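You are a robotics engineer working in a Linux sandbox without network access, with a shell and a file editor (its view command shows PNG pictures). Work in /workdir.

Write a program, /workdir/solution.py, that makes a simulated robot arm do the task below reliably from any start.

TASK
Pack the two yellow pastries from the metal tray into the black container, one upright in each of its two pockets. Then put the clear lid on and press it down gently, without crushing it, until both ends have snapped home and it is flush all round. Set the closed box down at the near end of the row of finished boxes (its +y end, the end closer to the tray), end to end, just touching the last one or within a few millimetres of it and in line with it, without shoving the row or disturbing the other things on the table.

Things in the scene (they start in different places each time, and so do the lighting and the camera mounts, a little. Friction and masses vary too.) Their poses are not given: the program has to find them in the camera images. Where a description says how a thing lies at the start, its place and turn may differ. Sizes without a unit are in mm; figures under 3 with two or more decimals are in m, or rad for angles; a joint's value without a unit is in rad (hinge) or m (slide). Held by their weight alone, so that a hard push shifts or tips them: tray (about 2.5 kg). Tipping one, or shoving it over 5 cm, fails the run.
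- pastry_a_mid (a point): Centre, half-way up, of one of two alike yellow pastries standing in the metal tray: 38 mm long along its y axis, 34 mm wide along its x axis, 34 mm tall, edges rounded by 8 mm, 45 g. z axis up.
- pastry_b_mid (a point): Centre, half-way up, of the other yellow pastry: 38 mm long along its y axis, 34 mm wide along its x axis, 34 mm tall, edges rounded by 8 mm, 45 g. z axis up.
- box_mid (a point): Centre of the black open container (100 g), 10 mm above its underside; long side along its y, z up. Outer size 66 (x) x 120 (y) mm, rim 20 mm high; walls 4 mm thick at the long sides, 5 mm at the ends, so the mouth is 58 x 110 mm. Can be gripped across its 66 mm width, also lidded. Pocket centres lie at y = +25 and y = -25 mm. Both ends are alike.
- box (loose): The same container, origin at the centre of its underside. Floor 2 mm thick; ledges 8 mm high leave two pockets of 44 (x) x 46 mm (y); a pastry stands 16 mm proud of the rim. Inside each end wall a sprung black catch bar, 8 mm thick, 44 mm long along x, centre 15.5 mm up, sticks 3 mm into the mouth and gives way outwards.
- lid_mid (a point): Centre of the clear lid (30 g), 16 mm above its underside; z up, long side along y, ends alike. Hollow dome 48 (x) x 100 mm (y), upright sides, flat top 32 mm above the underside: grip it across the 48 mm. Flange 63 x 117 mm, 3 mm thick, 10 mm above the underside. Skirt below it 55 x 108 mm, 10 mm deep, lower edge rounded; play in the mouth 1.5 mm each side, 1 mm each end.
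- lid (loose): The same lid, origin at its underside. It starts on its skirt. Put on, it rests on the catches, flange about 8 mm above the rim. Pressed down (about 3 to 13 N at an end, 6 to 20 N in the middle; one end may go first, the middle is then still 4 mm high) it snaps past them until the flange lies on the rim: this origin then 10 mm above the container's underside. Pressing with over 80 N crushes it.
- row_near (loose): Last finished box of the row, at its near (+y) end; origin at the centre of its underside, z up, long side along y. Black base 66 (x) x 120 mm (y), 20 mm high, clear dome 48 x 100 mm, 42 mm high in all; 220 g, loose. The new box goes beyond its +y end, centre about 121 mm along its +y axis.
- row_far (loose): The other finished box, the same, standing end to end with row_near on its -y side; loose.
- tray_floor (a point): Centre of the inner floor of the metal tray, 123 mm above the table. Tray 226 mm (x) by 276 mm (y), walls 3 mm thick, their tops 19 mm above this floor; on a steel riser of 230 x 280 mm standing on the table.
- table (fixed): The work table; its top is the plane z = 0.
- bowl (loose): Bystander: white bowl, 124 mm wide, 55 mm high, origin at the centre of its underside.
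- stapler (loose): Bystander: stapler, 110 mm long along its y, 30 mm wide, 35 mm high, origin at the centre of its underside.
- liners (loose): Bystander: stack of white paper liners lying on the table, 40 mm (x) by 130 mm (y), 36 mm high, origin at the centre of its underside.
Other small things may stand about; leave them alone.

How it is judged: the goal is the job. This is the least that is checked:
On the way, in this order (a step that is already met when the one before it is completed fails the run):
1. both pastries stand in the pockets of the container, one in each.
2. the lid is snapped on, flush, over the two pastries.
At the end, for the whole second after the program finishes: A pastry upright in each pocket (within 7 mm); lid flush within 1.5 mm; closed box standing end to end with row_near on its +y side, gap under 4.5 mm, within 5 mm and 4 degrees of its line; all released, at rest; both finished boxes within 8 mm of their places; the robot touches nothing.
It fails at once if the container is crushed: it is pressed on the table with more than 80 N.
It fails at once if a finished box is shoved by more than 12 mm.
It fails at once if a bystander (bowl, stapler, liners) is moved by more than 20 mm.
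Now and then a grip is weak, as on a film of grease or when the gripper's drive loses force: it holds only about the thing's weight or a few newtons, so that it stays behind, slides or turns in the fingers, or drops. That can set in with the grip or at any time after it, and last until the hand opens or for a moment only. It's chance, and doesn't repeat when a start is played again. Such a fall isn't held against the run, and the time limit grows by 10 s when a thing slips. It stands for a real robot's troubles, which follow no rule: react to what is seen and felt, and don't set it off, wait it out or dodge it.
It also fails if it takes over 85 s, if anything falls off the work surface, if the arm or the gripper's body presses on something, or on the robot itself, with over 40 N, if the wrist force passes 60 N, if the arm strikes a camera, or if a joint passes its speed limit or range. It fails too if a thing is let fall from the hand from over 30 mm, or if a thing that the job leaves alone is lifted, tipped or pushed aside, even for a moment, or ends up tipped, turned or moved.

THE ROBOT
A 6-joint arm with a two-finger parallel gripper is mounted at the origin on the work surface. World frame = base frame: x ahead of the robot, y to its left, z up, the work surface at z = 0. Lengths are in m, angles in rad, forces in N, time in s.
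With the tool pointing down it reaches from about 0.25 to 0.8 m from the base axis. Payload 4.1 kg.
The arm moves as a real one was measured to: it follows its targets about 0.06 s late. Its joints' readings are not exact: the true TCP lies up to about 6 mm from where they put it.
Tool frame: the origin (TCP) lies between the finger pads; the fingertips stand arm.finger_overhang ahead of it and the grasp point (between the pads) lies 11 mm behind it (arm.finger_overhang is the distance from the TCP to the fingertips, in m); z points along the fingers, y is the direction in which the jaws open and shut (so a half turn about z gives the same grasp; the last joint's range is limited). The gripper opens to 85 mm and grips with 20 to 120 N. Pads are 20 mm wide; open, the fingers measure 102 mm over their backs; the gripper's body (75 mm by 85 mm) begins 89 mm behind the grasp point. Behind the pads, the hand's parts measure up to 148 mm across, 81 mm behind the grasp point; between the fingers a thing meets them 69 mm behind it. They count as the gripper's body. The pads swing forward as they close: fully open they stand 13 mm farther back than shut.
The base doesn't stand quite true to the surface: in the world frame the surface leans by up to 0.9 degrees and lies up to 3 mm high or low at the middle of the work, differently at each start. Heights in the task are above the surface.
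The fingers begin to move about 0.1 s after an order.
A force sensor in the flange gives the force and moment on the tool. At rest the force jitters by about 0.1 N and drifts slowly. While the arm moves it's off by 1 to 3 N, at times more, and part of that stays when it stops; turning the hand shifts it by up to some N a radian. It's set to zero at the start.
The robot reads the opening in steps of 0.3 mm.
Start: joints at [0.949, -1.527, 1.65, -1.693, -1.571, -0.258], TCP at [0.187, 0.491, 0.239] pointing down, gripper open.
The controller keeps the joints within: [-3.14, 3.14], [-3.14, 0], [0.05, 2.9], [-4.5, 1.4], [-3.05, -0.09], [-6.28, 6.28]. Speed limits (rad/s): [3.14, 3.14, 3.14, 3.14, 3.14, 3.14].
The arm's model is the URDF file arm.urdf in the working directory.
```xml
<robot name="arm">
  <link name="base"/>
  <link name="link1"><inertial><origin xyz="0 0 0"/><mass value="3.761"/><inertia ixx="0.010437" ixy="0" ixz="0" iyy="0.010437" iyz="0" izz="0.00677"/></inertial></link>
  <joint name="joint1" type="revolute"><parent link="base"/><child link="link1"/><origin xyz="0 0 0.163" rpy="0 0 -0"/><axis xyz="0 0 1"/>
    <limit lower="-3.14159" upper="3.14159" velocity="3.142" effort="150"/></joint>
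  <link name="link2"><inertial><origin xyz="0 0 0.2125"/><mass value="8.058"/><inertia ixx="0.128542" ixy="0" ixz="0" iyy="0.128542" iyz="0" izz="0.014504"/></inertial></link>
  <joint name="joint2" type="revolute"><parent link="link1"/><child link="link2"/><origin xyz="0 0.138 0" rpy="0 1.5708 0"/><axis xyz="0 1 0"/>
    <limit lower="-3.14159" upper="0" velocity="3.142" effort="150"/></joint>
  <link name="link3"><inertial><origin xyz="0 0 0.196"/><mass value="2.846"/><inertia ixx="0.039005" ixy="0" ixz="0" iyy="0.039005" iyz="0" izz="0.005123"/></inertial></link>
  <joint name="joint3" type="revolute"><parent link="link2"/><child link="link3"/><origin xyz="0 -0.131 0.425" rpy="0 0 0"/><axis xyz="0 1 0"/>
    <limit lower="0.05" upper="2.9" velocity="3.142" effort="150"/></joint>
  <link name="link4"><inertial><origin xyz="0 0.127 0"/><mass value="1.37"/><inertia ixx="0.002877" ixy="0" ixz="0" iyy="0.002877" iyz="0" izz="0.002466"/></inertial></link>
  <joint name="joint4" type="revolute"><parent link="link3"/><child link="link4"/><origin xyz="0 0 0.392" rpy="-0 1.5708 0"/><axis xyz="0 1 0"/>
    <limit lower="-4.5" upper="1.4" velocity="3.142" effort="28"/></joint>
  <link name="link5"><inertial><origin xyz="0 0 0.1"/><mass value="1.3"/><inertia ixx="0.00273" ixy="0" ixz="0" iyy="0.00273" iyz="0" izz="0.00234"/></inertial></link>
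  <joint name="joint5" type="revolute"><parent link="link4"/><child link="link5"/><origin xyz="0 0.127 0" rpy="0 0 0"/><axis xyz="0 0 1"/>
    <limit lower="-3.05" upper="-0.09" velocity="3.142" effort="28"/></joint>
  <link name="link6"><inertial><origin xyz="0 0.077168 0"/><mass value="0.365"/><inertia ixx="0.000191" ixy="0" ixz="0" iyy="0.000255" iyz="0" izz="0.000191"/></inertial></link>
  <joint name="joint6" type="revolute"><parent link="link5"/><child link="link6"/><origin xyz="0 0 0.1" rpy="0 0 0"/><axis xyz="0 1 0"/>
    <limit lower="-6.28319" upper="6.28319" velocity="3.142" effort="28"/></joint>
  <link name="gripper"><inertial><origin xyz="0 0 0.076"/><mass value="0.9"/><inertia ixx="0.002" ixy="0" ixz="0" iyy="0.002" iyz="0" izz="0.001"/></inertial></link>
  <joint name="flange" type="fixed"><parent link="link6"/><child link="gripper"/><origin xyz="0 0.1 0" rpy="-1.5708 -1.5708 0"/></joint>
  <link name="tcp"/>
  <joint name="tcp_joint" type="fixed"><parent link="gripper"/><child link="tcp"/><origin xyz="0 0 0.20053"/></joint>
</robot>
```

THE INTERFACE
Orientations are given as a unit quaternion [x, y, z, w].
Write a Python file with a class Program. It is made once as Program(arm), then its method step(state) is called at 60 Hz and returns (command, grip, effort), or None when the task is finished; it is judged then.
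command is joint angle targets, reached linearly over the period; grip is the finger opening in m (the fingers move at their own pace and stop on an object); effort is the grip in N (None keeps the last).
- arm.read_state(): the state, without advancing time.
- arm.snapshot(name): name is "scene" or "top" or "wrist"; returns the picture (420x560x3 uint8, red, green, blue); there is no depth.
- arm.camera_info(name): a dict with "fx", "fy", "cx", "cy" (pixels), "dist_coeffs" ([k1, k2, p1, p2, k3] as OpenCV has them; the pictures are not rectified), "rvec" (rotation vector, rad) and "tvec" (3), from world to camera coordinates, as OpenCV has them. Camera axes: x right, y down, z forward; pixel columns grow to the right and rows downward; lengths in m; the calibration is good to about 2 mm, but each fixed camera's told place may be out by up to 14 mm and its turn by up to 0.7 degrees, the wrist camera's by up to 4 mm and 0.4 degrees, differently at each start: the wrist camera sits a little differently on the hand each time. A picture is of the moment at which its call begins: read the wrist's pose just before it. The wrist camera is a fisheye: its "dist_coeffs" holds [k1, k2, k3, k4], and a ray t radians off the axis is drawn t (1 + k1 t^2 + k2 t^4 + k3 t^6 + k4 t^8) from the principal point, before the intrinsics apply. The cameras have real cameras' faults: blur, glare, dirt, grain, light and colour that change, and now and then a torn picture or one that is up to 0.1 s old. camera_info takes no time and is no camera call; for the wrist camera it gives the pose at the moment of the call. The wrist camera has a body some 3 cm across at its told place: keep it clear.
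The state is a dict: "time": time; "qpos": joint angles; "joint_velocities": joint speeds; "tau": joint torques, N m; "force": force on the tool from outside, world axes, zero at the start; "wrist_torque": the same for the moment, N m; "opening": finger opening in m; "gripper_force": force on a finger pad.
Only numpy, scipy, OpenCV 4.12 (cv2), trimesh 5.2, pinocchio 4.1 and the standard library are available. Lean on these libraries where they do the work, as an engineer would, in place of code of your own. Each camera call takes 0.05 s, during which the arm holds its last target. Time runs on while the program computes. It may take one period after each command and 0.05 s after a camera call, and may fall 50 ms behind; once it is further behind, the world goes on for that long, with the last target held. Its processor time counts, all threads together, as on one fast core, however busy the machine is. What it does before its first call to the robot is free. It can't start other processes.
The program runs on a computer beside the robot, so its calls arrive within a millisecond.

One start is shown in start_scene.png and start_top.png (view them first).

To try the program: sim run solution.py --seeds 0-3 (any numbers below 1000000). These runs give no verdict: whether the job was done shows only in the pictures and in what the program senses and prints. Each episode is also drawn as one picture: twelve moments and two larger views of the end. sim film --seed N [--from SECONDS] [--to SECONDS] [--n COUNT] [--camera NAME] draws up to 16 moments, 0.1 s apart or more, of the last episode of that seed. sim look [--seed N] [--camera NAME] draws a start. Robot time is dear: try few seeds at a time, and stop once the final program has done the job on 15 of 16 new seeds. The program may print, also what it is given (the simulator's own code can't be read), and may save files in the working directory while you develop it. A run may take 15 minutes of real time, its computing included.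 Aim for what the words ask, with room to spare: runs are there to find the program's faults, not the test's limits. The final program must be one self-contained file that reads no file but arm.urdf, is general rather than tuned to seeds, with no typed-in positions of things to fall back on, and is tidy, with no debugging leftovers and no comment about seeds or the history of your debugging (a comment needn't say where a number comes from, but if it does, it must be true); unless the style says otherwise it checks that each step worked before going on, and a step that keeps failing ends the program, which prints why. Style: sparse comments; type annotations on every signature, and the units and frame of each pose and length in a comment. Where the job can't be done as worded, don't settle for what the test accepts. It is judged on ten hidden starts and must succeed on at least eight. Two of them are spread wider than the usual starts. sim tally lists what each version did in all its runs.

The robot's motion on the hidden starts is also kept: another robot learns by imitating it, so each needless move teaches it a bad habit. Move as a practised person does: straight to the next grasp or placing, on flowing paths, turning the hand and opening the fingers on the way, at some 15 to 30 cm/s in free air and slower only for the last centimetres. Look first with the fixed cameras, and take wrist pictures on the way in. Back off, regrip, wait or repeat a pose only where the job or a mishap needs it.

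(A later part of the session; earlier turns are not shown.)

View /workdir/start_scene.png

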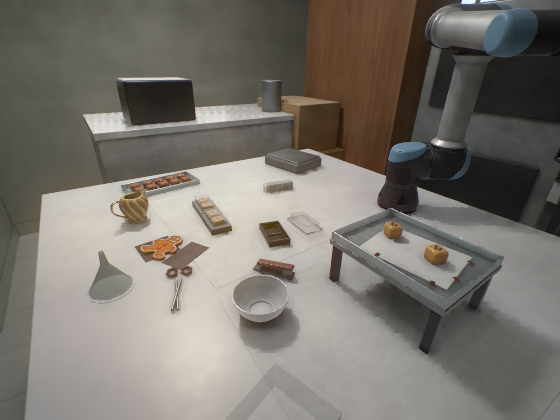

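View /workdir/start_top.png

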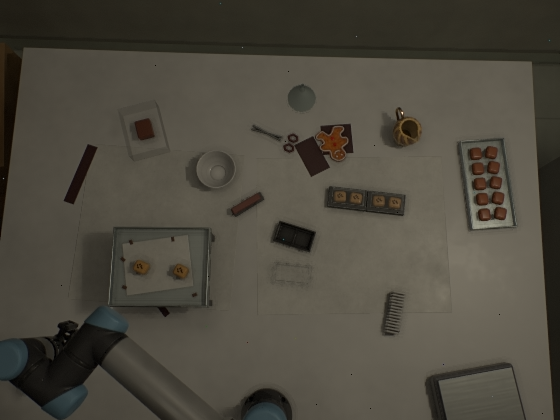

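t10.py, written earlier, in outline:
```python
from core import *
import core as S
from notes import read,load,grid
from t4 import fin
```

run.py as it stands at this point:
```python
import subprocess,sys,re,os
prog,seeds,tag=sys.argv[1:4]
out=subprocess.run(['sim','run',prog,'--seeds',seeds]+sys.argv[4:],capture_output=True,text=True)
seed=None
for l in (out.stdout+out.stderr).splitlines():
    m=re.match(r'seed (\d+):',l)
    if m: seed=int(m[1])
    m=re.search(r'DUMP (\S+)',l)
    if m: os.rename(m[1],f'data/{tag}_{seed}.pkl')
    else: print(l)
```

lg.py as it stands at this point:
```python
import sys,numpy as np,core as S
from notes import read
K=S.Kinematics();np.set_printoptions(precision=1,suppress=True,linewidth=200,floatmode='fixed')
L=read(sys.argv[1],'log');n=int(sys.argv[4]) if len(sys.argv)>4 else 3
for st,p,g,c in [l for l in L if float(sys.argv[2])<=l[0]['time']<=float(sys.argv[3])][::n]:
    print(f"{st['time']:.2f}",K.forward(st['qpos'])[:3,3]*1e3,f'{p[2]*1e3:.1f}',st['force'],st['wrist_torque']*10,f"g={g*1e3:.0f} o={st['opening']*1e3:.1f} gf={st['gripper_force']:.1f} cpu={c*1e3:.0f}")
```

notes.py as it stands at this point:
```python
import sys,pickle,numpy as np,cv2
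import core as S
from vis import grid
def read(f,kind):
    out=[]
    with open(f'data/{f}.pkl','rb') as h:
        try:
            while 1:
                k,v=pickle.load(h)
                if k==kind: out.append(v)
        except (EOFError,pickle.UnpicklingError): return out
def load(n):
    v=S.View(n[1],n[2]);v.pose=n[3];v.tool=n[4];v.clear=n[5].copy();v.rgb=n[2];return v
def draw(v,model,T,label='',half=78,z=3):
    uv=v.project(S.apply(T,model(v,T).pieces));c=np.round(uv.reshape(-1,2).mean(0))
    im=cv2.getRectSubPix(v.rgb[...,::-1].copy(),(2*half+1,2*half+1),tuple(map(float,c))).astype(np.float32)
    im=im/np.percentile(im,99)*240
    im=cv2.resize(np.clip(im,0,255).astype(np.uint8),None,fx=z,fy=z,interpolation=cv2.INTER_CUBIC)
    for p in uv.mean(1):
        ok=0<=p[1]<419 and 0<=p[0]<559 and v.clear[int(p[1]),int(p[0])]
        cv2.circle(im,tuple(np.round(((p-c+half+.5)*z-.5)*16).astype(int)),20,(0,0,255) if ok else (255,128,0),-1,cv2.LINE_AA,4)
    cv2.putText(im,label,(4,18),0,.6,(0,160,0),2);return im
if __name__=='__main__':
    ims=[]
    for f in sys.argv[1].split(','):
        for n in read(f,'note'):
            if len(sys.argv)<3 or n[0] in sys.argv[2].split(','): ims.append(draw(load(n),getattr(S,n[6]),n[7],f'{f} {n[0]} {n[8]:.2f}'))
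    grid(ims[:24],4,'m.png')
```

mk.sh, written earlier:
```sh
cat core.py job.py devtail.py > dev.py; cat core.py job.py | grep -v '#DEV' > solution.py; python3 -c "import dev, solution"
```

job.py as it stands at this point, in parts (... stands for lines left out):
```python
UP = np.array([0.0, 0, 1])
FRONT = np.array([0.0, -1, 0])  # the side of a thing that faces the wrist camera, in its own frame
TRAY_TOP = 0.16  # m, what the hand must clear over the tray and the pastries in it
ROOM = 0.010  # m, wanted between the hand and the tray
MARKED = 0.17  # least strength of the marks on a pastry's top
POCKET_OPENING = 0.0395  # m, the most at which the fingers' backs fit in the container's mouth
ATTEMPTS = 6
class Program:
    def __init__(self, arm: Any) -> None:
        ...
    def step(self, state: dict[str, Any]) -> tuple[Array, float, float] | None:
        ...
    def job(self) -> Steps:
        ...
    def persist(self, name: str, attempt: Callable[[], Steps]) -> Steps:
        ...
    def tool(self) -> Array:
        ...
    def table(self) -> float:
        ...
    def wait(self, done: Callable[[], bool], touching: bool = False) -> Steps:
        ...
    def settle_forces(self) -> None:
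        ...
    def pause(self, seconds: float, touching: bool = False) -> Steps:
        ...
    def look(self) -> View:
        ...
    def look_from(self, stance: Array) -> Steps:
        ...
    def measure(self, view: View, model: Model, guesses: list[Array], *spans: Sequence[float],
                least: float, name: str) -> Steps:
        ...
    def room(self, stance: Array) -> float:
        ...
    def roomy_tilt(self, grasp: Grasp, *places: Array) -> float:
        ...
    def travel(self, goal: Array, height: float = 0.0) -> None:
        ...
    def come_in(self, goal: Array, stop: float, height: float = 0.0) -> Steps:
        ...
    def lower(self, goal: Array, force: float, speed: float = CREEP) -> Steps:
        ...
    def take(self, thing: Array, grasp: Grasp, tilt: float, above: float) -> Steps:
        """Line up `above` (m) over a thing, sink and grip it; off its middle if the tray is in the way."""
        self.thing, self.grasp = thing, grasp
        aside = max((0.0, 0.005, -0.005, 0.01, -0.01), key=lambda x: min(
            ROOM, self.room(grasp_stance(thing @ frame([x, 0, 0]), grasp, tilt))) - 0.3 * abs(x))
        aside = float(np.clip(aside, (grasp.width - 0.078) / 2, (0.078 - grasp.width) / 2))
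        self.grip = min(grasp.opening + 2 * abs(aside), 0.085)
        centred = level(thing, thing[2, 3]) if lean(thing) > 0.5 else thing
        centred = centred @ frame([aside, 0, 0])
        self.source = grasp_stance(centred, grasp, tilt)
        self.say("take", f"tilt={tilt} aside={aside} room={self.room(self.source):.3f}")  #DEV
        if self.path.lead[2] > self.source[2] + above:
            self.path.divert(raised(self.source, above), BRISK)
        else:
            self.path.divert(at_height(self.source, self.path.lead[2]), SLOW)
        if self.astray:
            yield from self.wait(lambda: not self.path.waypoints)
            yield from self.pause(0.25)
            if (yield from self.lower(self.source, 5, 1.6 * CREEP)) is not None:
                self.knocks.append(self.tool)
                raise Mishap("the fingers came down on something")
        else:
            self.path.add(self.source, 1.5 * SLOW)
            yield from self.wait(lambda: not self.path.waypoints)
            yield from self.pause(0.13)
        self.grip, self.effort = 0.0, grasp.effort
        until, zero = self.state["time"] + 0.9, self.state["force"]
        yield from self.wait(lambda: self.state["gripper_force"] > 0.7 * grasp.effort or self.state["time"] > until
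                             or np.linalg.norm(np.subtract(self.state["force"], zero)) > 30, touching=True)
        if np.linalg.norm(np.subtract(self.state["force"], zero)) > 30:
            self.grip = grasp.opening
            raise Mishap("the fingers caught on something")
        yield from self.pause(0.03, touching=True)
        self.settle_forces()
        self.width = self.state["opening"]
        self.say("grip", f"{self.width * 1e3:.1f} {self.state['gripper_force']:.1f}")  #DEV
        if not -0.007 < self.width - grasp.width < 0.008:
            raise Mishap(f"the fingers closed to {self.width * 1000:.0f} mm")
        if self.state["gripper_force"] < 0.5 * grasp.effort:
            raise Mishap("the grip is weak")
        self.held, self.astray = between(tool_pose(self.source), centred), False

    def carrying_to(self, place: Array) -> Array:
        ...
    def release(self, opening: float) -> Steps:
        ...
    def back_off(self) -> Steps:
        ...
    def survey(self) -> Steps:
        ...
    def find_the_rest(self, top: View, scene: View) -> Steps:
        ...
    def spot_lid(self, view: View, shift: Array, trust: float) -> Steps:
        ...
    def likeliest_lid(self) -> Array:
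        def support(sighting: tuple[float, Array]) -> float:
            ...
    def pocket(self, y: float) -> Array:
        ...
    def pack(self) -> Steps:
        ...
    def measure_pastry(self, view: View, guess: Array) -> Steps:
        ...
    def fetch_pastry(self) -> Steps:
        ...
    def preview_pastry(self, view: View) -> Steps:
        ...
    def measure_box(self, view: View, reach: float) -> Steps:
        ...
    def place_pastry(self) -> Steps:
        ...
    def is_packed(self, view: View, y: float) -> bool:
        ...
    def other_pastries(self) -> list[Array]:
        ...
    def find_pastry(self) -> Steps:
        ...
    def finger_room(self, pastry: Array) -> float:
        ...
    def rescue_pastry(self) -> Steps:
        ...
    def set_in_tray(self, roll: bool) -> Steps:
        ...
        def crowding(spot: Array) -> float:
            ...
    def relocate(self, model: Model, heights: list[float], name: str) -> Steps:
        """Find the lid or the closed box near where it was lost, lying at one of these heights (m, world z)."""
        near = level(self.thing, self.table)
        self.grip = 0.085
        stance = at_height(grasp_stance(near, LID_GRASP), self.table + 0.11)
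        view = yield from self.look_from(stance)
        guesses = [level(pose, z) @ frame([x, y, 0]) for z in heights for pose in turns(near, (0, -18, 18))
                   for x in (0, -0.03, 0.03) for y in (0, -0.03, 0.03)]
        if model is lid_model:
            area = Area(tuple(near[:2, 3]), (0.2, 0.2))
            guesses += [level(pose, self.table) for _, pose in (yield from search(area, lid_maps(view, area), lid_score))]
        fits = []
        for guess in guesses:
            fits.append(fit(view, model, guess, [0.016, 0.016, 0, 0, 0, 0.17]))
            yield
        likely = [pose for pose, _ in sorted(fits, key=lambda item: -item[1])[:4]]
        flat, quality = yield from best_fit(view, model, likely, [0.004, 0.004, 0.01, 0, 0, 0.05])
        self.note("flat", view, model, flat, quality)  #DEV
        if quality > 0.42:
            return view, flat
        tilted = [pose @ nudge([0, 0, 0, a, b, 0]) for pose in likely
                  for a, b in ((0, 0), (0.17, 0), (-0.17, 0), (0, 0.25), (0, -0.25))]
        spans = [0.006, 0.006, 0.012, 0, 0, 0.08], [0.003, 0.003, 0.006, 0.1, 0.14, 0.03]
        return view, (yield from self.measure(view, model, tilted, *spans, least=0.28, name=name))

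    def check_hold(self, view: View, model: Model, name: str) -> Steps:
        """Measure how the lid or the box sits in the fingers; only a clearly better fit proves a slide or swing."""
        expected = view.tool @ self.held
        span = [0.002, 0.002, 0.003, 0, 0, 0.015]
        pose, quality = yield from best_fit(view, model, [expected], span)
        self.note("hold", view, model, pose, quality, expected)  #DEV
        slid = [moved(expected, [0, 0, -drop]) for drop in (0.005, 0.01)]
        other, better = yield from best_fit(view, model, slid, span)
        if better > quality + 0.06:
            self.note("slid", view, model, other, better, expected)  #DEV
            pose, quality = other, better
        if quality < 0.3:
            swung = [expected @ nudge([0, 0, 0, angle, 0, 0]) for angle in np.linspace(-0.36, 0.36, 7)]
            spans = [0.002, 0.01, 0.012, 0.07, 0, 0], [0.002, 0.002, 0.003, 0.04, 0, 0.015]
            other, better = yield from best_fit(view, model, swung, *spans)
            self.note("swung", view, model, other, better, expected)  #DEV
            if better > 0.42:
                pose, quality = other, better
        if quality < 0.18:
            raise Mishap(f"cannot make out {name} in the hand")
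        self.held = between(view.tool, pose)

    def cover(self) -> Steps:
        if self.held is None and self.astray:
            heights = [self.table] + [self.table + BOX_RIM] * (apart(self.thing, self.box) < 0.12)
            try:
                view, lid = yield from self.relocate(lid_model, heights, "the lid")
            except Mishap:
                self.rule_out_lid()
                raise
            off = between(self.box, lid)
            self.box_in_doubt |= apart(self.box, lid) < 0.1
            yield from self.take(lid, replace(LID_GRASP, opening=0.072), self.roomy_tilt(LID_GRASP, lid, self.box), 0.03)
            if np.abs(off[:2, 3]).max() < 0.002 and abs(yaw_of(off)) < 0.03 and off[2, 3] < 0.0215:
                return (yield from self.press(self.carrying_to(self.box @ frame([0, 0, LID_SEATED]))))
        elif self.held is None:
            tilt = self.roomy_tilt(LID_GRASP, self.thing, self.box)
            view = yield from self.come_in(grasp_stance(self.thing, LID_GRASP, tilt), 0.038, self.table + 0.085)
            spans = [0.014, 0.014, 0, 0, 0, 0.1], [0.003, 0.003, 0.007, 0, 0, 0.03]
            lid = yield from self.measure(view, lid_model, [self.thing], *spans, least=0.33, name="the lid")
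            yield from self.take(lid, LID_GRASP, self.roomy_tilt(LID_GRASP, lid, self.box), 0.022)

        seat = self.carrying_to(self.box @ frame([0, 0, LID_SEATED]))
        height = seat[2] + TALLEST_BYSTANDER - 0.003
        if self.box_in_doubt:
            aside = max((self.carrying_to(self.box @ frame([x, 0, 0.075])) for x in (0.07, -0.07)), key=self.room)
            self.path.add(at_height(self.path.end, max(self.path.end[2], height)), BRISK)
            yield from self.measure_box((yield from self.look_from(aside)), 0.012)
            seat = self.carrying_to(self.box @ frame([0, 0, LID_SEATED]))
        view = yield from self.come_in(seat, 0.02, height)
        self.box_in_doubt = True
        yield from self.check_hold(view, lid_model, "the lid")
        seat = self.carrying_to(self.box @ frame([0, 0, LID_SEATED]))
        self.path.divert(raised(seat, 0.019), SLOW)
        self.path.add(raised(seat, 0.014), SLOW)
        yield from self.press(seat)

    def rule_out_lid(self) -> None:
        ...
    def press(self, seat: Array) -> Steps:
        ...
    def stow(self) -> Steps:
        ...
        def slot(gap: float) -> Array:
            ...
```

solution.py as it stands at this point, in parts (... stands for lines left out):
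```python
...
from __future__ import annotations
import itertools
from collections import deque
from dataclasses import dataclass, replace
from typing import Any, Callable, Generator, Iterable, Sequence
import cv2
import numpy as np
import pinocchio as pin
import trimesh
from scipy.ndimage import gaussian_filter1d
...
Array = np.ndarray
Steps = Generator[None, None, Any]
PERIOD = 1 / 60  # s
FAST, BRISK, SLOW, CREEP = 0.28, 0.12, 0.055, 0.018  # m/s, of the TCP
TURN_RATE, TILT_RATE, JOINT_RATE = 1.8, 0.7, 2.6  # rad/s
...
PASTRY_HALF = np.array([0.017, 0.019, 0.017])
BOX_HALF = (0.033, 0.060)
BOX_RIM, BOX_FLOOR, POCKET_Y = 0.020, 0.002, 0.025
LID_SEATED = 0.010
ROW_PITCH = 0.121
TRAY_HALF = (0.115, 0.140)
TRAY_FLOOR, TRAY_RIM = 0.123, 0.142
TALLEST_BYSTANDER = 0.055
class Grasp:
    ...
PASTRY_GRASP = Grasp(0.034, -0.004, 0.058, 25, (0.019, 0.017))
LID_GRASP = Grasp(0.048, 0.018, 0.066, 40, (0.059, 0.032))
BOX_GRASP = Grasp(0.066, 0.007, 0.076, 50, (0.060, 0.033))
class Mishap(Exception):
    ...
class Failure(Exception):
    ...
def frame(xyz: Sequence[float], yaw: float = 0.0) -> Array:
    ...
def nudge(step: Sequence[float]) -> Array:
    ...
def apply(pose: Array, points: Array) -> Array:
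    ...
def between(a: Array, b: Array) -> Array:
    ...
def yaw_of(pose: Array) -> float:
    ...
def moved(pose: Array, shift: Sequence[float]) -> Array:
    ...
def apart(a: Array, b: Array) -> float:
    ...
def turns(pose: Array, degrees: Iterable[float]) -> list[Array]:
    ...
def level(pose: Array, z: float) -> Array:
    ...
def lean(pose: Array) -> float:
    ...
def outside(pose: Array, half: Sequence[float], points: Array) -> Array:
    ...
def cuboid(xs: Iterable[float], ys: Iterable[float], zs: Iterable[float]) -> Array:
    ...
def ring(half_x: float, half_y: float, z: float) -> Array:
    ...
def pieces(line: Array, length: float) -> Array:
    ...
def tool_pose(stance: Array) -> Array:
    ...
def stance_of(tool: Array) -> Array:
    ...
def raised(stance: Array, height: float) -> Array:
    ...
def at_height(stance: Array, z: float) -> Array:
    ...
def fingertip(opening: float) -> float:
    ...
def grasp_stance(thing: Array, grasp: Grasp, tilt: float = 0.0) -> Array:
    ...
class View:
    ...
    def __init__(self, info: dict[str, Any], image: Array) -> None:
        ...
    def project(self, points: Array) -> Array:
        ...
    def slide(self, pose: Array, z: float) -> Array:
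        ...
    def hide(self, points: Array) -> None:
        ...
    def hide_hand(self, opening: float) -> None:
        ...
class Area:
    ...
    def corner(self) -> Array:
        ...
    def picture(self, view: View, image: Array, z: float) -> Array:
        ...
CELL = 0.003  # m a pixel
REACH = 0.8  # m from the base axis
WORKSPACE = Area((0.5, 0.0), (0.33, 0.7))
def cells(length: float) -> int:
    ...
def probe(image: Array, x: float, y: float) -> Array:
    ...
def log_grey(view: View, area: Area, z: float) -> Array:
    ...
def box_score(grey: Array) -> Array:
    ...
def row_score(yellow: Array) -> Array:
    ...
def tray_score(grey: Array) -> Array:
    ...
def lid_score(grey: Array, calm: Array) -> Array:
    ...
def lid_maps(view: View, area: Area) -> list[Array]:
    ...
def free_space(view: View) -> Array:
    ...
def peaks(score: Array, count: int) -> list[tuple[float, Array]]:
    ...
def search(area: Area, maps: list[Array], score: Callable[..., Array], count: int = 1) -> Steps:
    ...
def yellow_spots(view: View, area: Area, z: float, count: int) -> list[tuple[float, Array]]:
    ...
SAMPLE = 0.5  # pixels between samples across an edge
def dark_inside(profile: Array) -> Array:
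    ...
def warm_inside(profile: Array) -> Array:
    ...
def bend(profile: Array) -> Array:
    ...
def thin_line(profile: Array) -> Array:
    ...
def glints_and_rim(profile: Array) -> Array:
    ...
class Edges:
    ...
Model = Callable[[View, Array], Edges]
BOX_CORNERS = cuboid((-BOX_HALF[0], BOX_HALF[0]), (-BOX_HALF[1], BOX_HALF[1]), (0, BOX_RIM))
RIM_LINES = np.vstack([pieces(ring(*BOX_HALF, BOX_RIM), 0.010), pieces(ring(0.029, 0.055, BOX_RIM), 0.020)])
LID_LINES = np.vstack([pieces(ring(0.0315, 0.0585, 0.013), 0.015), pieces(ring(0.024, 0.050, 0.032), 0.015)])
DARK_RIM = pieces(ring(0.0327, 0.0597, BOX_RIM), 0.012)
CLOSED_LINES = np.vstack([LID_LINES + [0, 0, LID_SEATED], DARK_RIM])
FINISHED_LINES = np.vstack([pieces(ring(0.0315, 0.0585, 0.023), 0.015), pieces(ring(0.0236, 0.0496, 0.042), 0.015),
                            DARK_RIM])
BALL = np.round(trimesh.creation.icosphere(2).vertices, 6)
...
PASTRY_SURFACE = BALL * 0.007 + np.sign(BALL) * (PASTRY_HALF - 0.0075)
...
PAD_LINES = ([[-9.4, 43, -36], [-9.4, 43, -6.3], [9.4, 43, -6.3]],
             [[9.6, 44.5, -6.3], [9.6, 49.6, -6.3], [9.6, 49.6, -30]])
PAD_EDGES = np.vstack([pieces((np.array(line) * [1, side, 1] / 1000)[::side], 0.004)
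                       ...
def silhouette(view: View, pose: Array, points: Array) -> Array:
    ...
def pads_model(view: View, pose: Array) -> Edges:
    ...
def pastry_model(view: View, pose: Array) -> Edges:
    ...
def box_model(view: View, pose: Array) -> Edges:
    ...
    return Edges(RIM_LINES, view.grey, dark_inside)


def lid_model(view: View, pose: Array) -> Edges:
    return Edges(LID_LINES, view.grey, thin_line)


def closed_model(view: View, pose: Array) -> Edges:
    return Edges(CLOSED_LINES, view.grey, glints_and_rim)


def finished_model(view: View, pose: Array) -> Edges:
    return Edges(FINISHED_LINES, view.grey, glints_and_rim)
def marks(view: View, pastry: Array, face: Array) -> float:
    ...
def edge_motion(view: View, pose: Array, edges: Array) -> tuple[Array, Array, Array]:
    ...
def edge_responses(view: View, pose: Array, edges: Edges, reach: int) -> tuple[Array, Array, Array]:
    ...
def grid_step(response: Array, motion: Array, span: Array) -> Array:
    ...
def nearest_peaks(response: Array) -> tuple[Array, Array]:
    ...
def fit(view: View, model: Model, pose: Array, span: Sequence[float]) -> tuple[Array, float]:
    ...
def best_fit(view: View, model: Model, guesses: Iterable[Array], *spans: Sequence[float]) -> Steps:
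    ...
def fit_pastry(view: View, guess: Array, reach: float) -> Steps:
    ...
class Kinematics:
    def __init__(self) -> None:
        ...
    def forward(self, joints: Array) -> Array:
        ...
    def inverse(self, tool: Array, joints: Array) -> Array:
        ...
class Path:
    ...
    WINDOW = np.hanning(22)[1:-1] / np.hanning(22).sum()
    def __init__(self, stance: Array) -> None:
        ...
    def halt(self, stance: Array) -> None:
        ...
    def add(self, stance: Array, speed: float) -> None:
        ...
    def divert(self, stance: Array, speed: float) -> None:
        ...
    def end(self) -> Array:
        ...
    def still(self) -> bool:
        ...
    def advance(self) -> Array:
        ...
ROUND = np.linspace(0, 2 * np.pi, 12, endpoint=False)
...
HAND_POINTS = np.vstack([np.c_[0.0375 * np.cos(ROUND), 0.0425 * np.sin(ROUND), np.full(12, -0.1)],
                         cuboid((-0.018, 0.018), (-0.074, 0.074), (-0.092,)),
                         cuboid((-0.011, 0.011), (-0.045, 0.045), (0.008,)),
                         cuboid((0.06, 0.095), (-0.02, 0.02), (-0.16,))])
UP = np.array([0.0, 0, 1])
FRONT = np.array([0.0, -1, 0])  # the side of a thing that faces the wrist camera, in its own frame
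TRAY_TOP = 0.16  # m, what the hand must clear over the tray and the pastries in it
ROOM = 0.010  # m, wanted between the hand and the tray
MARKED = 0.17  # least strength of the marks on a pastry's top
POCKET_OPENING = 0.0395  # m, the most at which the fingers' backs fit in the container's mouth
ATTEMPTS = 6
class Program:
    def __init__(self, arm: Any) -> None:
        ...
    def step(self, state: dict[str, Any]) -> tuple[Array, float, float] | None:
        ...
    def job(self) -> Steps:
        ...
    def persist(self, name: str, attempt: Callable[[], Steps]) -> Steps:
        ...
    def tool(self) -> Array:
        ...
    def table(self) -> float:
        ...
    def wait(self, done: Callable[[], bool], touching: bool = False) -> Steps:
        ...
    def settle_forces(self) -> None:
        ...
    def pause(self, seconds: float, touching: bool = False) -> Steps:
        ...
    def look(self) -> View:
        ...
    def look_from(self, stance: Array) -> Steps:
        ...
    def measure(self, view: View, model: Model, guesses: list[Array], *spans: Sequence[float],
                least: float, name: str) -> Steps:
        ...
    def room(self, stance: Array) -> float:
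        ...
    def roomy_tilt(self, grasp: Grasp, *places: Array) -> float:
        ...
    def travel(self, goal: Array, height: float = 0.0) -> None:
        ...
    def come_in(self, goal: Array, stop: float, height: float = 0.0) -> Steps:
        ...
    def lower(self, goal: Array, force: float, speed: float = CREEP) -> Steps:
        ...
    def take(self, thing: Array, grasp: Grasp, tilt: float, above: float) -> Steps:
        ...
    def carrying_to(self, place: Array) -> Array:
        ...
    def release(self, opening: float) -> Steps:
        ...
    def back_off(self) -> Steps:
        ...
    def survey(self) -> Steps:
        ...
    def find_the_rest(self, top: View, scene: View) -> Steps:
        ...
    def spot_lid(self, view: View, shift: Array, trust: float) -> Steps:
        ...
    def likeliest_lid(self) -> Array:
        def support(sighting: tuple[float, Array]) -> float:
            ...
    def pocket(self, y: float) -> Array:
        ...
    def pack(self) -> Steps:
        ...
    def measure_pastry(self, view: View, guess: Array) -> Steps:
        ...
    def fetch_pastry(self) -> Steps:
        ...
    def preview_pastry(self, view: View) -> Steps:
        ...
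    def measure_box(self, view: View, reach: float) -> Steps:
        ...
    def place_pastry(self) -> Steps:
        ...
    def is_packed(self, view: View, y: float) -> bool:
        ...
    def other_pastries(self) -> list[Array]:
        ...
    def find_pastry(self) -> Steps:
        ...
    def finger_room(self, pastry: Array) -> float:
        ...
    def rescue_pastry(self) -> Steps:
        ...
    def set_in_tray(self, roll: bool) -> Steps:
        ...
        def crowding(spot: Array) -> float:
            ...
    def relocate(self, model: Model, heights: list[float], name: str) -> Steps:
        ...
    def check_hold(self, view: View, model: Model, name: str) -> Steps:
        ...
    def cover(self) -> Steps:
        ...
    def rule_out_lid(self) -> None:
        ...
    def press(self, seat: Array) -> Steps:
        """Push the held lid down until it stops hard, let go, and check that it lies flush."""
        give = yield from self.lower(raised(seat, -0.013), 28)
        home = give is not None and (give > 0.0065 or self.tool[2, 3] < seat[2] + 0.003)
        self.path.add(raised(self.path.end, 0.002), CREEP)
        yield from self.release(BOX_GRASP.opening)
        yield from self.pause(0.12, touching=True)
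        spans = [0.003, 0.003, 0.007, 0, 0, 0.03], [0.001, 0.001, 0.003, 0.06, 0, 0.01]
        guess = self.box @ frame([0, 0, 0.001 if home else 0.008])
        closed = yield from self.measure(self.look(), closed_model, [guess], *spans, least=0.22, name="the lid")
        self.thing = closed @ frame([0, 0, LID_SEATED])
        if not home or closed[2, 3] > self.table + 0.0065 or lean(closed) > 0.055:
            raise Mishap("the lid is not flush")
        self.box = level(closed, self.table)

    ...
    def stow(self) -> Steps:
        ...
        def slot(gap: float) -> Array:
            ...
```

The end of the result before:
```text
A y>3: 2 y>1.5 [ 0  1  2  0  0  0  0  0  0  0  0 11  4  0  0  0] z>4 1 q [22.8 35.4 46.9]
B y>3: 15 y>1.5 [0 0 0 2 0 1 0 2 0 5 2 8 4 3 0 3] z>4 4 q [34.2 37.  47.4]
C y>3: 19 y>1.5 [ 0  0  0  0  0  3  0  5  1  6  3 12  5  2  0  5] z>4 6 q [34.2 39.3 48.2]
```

```bash
cd /workdir && cat > t23.py <<'EOF'
from t10 import *
span=[0.002, 0.002, 0.003, 0, 0, 0.015]
for f in [f'd_{i}' for i in range(8)]+['x_8']:
    L=read(f,'log')
    for n in read(f,'note'):
        if n[0]=='hold' and n[6] in('lid_model','closed_model'):
            v=reload(n,L);m=getattr(S,n[6]);o=f'{f} {n[6][:4]}'
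            for dy in(0,.003,-.003,.007,-.007):
                E=n[9]@frame([0,dy,0]);p,q=fit(v,m,E,span)
                p2,q2=fin(best_fit(v,m,[E@frame(s) for s in([0,0,-.005],[0,0,-.01],[0,.004,0],[0,-.004,0],[0,.008,0],[0,-.008,0])],span))
                P=p2 if q2>q+.06 else p;o+=f' | {q:.2f} {q2:.2f} {between(n[9],P)[1:3,3]*1e3}'
            print(o)
EOF
python3 t23.py
```

```text
d_0 lid_ | 0.50 0.59 [ 0.1 -4.9] | 0.63 0.60 [ 0.2 -4.7] | 0.30 0.62 [-0.  -4.7] | 0.43 0.63 [ 0.2 -4.7] | 0.45 0.53 [-0.4 -0.8]
d_0 clos | 0.61 0.54 [0.1 0.5] | 0.51 0.60 [0.1 0.5] | 0.45 0.60 [ 0.3 -0.7] | 0.45 0.60 [0.1 0.5] | 0.42 0.60 [ 0.3 -0.7]
d_1 lid_ | 0.63 0.63 [-0.1 -0.3] | 0.61 0.61 [ 0.1 -0.6] | 0.61 0.61 [-0.6 -0.3] | 0.44 0.61 [ 0.1 -0.6] | 0.46 0.61 [-0.  -0.4]
d_1 clos | 0.46 0.42 [0.4 1.7] | 0.47 0.44 [0.9 1.3] | 0.35 0.47 [0.8 1.4] | 0.32 0.47 [0.9 1.3] | 0.29 0.47 [0.8 1.4]
d_2 lid_ | 0.62 0.60 [0.2 1.1] | 0.65 0.62 [0.7 0.3] | 0.59 0.62 [-4.3 -0.2] | 0.45 0.65 [0.7 0.3] | 0.47 0.62 [0.3 1. ]
d_2 clos | 0.56 0.48 [-0.  -0.2] | 0.47 0.56 [-0.1 -0.1] | 0.42 0.56 [-0.  -0.2] | 0.41 0.56 [-0.1 -0.1] | 0.37 0.56 [-0.  -0.2]
d_3 lid_ | 0.72 0.63 [-0.2 -0.4] | 0.74 0.72 [-0.1 -0.6] | 0.74 0.72 [-0.2 -0.3] | 0.46 0.74 [-0.1 -0.6] | 0.60 0.74 [-0.2 -0.3]
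d_3 clos | 0.60 0.59 [ 0.  -3.1] | 0.44 0.59 [-0. -3.] | 0.64 0.56 [-0.  -3.4] | 0.37 0.59 [-0. -3.] | 0.45 0.64 [-0.  -3.4]
d_4 lid_ | 0.75 0.78 [ 0.3 -0.8] | 0.78 0.72 [ 0.4 -0.8] | 0.60 0.75 [ 0.4 -0.8] | 0.42 0.78 [ 0.4 -0.8] | 0.50 0.75 [ 0.4 -0.8]
d_4 clos | 0.54 0.43 [ 0.2 -0.2] | 0.41 0.54 [ 0.2 -0.1] | 0.38 0.54 [ 0.2 -0.2] | 0.33 0.54 [ 0.2 -0.1] | 0.35 0.54 [ 0.2 -0.2]
d_5 lid_ | 0.69 0.72 [ 0.1 -0.2] | 0.61 0.69 [ 0.1 -0.1] | 0.44 0.72 [ 0.2 -0.2] | 0.41 0.69 [ 0.1 -0.1] | 0.52 0.72 [ 0.2 -0.2]
d_5 clos | 0.52 0.50 [-0.7 -1. ] | 0.41 0.53 [-0.8 -0.7] | 0.54 0.51 [-1.1  0.8] | 0.38 0.53 [-0.8 -0.7] | 0.37 0.54 [-1.1  0.8]
d_6 lid_ | 0.66 0.61 [-0.8 -1.2] | 0.46 0.67 [-0.8 -1.2] | 0.67 0.66 [-0.9 -1.1] | 0.45 0.67 [-0.8 -1.2] | 0.52 0.67 [-0.9 -1.1]
d_6 clos | 0.38 0.36 [-0.6 -0.6] | 0.31 0.35 [ 3.1 -2.3] | 0.38 0.38 [-0.6 -0.5] | 0.30 0.35 [ 6.  -1.1] | 0.29 0.38 [-0.6 -0.5]
d_7 lid_ | 0.65 0.63 [ 0.4 -0.2] | 0.58 0.63 [ 2.  -2.2] | 0.45 0.64 [ 0.5 -0.2] | 0.45 0.63 [ 0.5 -0.2] | 0.45 0.64 [ 0.5 -0.2]
d_7 clos | 0.57 0.49 [-0.7 -0.6] | 0.51 0.57 [-0.7 -0.6] | 0.57 0.57 [-0.7 -0.6] | 0.42 0.57 [-0.7 -0.6] | 0.44 0.57 [-0.7 -0.6]
x_8 lid_ | 0.72 0.71 [ 1.1 -3.9] | 0.72 0.74 [ 1.2 -4. ] | 0.70 0.71 [ 0.5 -3.4] | 0.33 0.72 [ 1.2 -4. ] | 0.37 0.71 [ 1.2 -4. ]
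x_8 clos | 0.57 0.51 [ 0.2 -0.3] | 0.49 0.58 [ 0.2 -0.3] | 0.42 0.57 [ 0.2 -0.3] | 0.47 0.58 [ 0.2 -0.3] | 0.38 0.57 [ 0.2 -0.3]
```

```bash
cd /workdir && cat > ed4.py <<'EOF'
j=open('job.py').read()
def R(s,a,b):
    assert s.count(a)==1,(s.count(a),a)
    return s.replace(a,b)
j=R(j,'''        until, zero = self.state["time"] + 0.9, self.state["force"]
        yield from self.wait(lambda: self.state["gripper_force"] > 0.7 * grasp.effort or self.state["time"] > until
                             or np.linalg.norm(np.subtract(self.state["force"], zero)) > 30, touching=True)
        if np.linalg.norm(np.subtract(self.state["force"], zero)) > 30:
            self.grip = grasp.opening
            raise Mishap("the fingers caught on something")
''','''        until, zero = self.state["time"] + 0.9, self.forces[-1]
        while self.state["gripper_force"] < 0.7 * grasp.effort and self.state["time"] < until:
            if np.linalg.norm(np.array(self.forces)[-3:] - zero, axis=1).min() > 22:
                self.grip = grasp.opening
                raise Mishap("the fingers caught on something")
            yield
''')
j=R(j,'''        centred = level(thing, thing[2, 3]) if lean(thing) > 0.5 else thing
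        centred = centred @ frame([aside, 0, 0])
''','''        # The jaws centre the thing and square its sides to them, but leave its pitch as it is.
        pitch = nudge([0, 0, 0, np.arcsin(thing[2, 1]), 0, 0])
        centred = frame(apply(thing, np.array([aside, 0, grasp.tips])), yaw_of(thing)) @ pitch @ frame(-grasp.tips * UP)
''')
j=R(j,'''        slid = [moved(expected, [0, 0, -drop]) for drop in (0.005, 0.01)]
''','''        slid = [expected @ frame([0, 0, z]) for z in (-0.005, -0.01)]
        slid += [expected @ frame([0, y, 0]) for y in (-0.008, -0.004, 0.004, 0.008)]
''')
j=R(j,'''        if quality > 0.42:
            return view, flat
''','''        if quality > (0.42 if apart(flat, self.box) < 0.12 else 0.33):
            return view, flat
''')
j=R(j,'least=0.33, name="the lid")','least=0.3, name="the lid")')
open('job.py','w').write(j)
EOF
python3 ed4.py && sh mk.sh && echo "{'lid':0.8,'box':0.6}" > drop.txt && python3 run.py dev.py 11-12 x
```

```text
seed 11: ran (51.25 s)
  peaks (forces smoothed over 0.04 s; joint_speed as a share of its limit): {'wrist_N': 40.67, 'joint_speed': 0.5}
  printed:
    0.00 pads [187.8 486.4 237.6] 68.9 q=0.59 [-3.6  2.4  1.6] [ 0.  -0.   0.3]
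    0.00 spots [(0.36, array([410., 497.])), (0.33, array([365., 398.]))]
    1.40 rows [0.096, 0.033, 0.032, 0.03]
    2.00 boxes [0.04, 0.48]
    2.32 the pastry [380.3 407.5 127.9] -15.7 q=0.60 [  4.8  -4.  -12.1] [  0.   -0.  -15.7]
    2.32 take tilt=0.0 aside=0.0 room=0.000
    2.75 lid? False [(3, [410, -482]), (2, [383, -462]), (2, [410, -435])]
    3.27 grip 32.5 26.3
    3.65 lid? False [(10, [408, -248]), (2, [175, -405]), (0, [614, 389])]
    3.75 other [427.1 507.2 130.8] -73.7 q=0.17 [1.9 0.7 2.9] [  0.   -0.  -73.7]
    5.77 held [486.7 -86.1  83.9] -20.0 q=0.24 [-0.   0.   0.4] [ 0. -0. -0.]
    5.85 the container [492.2 -70.   -5.8] -20.1 q=0.40 [-0.3 -8.2 -5.8] [ 0.  -0.  -0.1]
    6.50 lid? True [(35, [405, -245]), (0, [417, -225]), (0, [339, -236])]
    7.15 lower 0.0 5.4
    7.92 the container [492.6 -69.7  -7.4] -20.3 q=0.47 [ 0.3  0.5 -1.5] [ 0.  -0.  -0.1]
    7.92 packed 0.58 [482.9 -93.8  11.6] -16.0 q=0.40 [-0.8 -1.   0. ] [0.  0.  4.2]
    10.77 the pastry [427.5 509.2 129.1] 6.2 q=0.60 [2.2 2.7 1.2] [0.  0.  6.2]
    10.77 take tilt=0.0 aside=0.0 room=0.000
    11.62 grip 32.5 26.8
    11.65 lid? True []
    14.33 held [501.3 -46.3  76.1] -20.3 q=0.32 [ 0.   0.  -0.4] [0. 0. 0.]
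    14.42 the container [492.3 -70.   -5.9] -20.1 q=0.50 [-0.2 -0.4  0.7] [0.  0.  0.2]
    15.55 lower 0.0 7.2
    16.30 the container [492.4 -70.2  -6.8] -20.3 q=0.47 [ 0.2 -0.1 -0.9] [ 0.  -0.  -0.2]
    16.30 packed 0.56 [500.3 -45.8  12.2] -16.4 q=0.32 [-1.   0.6  0. ] [0.  0.  3.9]
    17.68 the lid [ 404.3 -247.9   -4. ] -22.2 q=0.37 [-0.3 -3.1  2.3] [0.  0.  0.5]
    17.68 take tilt=0.0 aside=0.0 room=0.496
    18.53 grip 45.5 39.8
    19.35 TEST DROP at [ 453.  -149.7   79.1]
    While putting the lid on: it slipped in the fingers.
    22.53 flat [476.4 -87.4   5. ] -23.7 q=0.50
    22.53 take tilt=0.0 aside=0.0 room=0.348
    24.50 lower None 0.4
    24.73 grip 58.6 41.2
    While putting the lid on: the fingers closed to 59 mm.
    27.65 flat [478.2 -84.3  15.7] -21.7 q=0.52
    27.65 take tilt=0.0 aside=0.0 room=0.347
    29.48 lower None 0.4
    29.75 grip 53.8 40.2
    30.90 the container [492.7 -70.7  -4.6] -19.8 q=0.48 [ 0.4 -0.4  1.8] [0.  0.  0.4]
    31.67 hold [491.6 -72.7  41.4] -19.2 q=0.20 [-0.3 -2.3 -1.8] [-0.   0.   0.6]
    31.77 slid [492.1 -67.9  38.6] -19.0 q=0.35 [-1.4  2.4 -4.6] [-0.  -0.   0.8]
    32.43 lower 6.0 23.0
    32.78 the lid [492.9 -73.   -0.3] -18.4 q=0.25 [ 1.  -2.1 -2.4] [0.4 0.  1.4]
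    While putting the lid on: the lid is not flush.
    35.27 flat [487.5 -82.   23.3] -17.7 q=0.54
    35.27 take tilt=0.0 aside=0.0 room=0.351
    37.05 lower None 0.4
    37.38 grip 45.2 40.9
    38.43 the container [492.3 -70.3  -5.2] -20.1 q=0.57 [-0.5  0.2  0.7] [ 0.  -0.  -0.3]
    39.20 hold [491.5 -71.   43.7] -20.7 q=0.37 [-0.4 -0.9  0.3] [ 0.  -0.  -0.6]
    39.30 slid [495.3 -64.   40.8] -19.3 q=0.52 [ 0.8  6.9 -2.6] [0.  0.  0.8]
    39.70 lower 0.9 29.7
    40.05 the lid [494.3 -69.    2. ] -21.1 q=0.32 [ 1.5  1.9 -0.1] [-0.  0. -1.]
    While putting the lid on: the lid is not flush.
    42.52 flat [492.  -76.1  -7.5] -20.1 q=0.61
    42.52 take tilt=0.0 aside=0.0 room=0.343
    44.55 lower None 0.4
    44.77 grip 60.5 41.2
    While putting the lid on: the fingers closed to 61 mm.
    47.73 flat [492.9 -78.8  -3.1] -19.7 q=0.58
    47.73 take tilt=0.0 aside=0.0 room=0.346
    49.72 lower None 0.4
    49.95 grip 60.3 41.4
    While putting the lid on: the fingers closed to 60 mm.
    Stopped: putting the lid on keeps failing: the fingers closed to 60 mm.
seed 12: stopped at 29.41 s: the force at the wrist passed 60 N (29.41 s)
  peaks (forces smoothed over 0.04 s; joint_speed as a share of its limit): {'wrist_N': 64.33, 'joint_speed': 0.5}
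  printed:
    0.00 pads [187.5 491.  241.3] 69.0 q=0.65 [ 0.6  0.5 -2.2] [ 0.  -0.   0.1]
    0.00 spots [(0.43, array([527., 431.])), (0.37, array([494., 311.]))]
    1.40 rows [0.09, 0.015, 0.009, 0.003]
    2.00 boxes [0.15, 0.44]
    2.32 the pastry [522.9 430.6 135.1] 4.6 q=0.55 [ 9.4 -0.4 -4.9] [0.  0.  4.6]
    2.32 take tilt=0.0 aside=0.0 room=0.000
    2.75 lid? False [(13, [467, 154]), (2, [533, 206]), (1, [481, -570]), (1, [403, -581])]
    3.23 grip 32.3 27.1
    3.65 lid? False [(2, [378, 94]), (1, [198, 290])]
    3.75 other [489.8 306.  133.7] -19.4 q=0.68 [-0.1 -4.6 -1.4] [  0.   -0.  -19.4]
    5.98 held [ 540.8 -152.5   82. ] -0.0 q=0.21 [ 0.  -0.  -1.3] [0. 0. 0.]
    6.07 the container [ 543.9 -138.9   -1.8] 11.8 q=0.64 [  3.1 -11.5  -1.8] [ 0.   0.  11.8]
    6.67 lid? True []
    7.08 lower 0.0 10.1
    7.80 the container [ 543.6 -138.6   -3.1] 12.0 q=0.55 [-0.3  0.4 -1.3] [0.  0.  0.2]
    7.80 packed 0.64 [ 549.4 -162.7   15.9] 11.2 q=0.52 [0.7 0.2 0. ] [ 0.  -0.  -0.8]
    10.18 the pastry [489.3 305.5 134.1] -19.6 q=0.61 [-0.4 -1.  -0.9] [ 0.  -0.  -0.2]
    10.18 take tilt=0.0 aside=0.0 room=0.000
    11.05 grip 32.5 26.5
    11.13 lid? True [(29, [475, 143]), (0, [718, 34]), (0, [641, 4]), (0, [670, 95])]
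    13.23 held [ 538.3 -114.2   81.3] 12.0 q=0.45 [ 0.  -0.   0.4] [-0. -0.  0.]
    13.32 the container [ 543.8 -139.1   -2.2] 11.7 q=0.71 [ 0.1 -0.6  0.2] [ 0.  -0.  -0.2]
    14.80 lower 6.9 1.3
    15.60 the container [ 544.9 -138.6   -2.2] 11.2 q=0.66 [1.2 0.2 0.1] [ 0.  -0.  -0.5]
    15.60 packed 0.62 [ 540.3 -114.9   16.8] 11.6 q=0.39 [ 0.2 -0.9  0. ] [0.  0.  0.4]
    17.15 the lid [476.7 143.   -2. ] -10.8 q=0.41 [ 1.1 -0.5  0.2] [0.  0.  0.5]
    17.15 take tilt=0.0 aside=0.0 room=0.060
    18.02 grip 45.5 39.9
    18.83 TEST DROP at [502.1  38.5  83.2]
    While putting the lid on: it slipped in the fingers.
    22.20 flat [519.7 -17.4  -4.7] -1.1 q=0.45
    22.20 take tilt=0.0 aside=0.0 room=0.219
    24.38 lower None 0.4
    24.72 grip 45.5 40.7
    25.90 hold [ 544.8 -138.9   47.3] 11.2 q=0.67 [-0.  -0.2  0.3] [ 0. -0. -0.]
    27.23 lower 8.3 12.1
    27.58 the lid [ 545.7 -139.2   -1.5] 11.2 q=0.56 [ 0.7 -0.7 -0.3] [-0.6  0.  -0. ]
    27.58 take tilt=0.0 aside=0.0 room=0.342
    28.27 grip 62.7 52.3
    28.88 TEST DROP at [ 540.3 -189.4   64.4]
    29.23 hold [ 539.9 -205.6   41. ] 5.0 q=0.17 [ 1.4 -0.5 -1.8] [-0.  0. -0.]
seed 11 drawn, picture: /workdir/pics/film_40_11.png
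seed 12 drawn, picture: /workdir/pics/film_40_12.png
2 run
```

```bash
cd /workdir && python3 lg.py x_12 28.8 29.5 2; python3 notes.py x_11 "flat,hold,slid,the lid"; sim film --seed 11 --from 19 --to 45 --n 16 --camera wrist
```

View /workdir/m.png

```text
28.80 [ 542.8 -169.0   65.6] 64.6 [2.3 2.2 0.3] [0.1 0.3 0.8] g=0 o=62.4 gf=55.0 cpu=0
28.83 [ 541.7 -177.6   65.4] 63.9 [ 3.1  2.2 -1.7] [-1.9  1.1  1.2] g=0 o=62.4 gf=55.0 cpu=0
28.87 [ 540.7 -185.7   64.8] 62.9 [ 1.9  1.1 -1.6] [-3.4  1.0  1.0] g=0 o=62.4 gf=55.0 cpu=0
28.90 [ 539.9 -192.7   64.0] 61.7 [ 1.5  0.0 -1.5] [-4.0  1.1  0.8] g=0 o=62.4 gf=55.0 cpu=0
28.93 [ 539.2 -198.2   63.0] 60.2 [ 1.9 -0.9 -2.0] [-4.4  1.4  0.9] g=0 o=62.4 gf=55.0 cpu=0
28.97 [ 538.8 -201.9   61.7] 58.5 [ 2.6  0.0 -1.8] [-4.5  1.4  1.1] g=0 o=62.4 gf=55.0 cpu=0
29.00 [ 538.5 -204.1   60.2] 56.7 [ 2.2  0.1 -1.0] [-3.1  1.4  0.8] g=0 o=64.0 gf=33.3 cpu=0
29.03 [ 538.4 -205.1   58.5] 54.8 [1.9 1.1 1.4] [-2.0  0.9  0.9] g=0 o=67.0 gf=0.0 cpu=0
29.07 [ 538.4 -205.5   56.8] 53.0 [2.5 1.1 0.6] [-1.1  0.8  0.9] g=0 o=67.2 gf=0.0 cpu=0
29.10 [ 538.4 -205.5   55.0] 51.2 [2.3 2.0 0.7] [-1.0  0.7  1.0] g=0 o=67.5 gf=0.0 cpu=0
29.13 [ 538.4 -205.4   53.1] 49.3 [2.4 1.8 1.0] [-0.5  0.8  0.8] g=0 o=67.5 gf=0.0 cpu=0
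29.17 [ 538.4 -205.3   51.3] 47.5 [1.5 1.8 0.5] [-0.6  0.6  0.8] g=0 o=67.5 gf=0.0 cpu=15
29.25 [ 538.3 -205.2   48.2] 45.7 [2.0 1.9 0.6] [-0.6  0.8  0.8] g=0 o=58.9 gf=0.0 cpu=5
29.28 [ 538.5 -205.2   47.4] 43.8 [2.7 1.6 1.3] [-0.9  0.4  0.9] g=0 o=54.1 gf=0.0 cpu=7
29.32 [ 538.6 -205.3   45.9] 42.0 [2.7 1.8 0.9] [-0.7  0.4  0.8] g=0 o=49.0 gf=0.0 cpu=8
29.35 [ 538.7 -205.4   44.5] 40.2 [-14.7  13.4  60.5] [34.7 54.5 -0.8] g=0 o=44.7 gf=37.7 cpu=13
29.38 [ 539.5 -205.9   44.3] 38.4 [-16.7  13.8  68.4] [32.9 58.8  0.1] g=0 o=44.1 gf=44.6 cpu=9
picture: /workdir/pics/part_1_11.png
```

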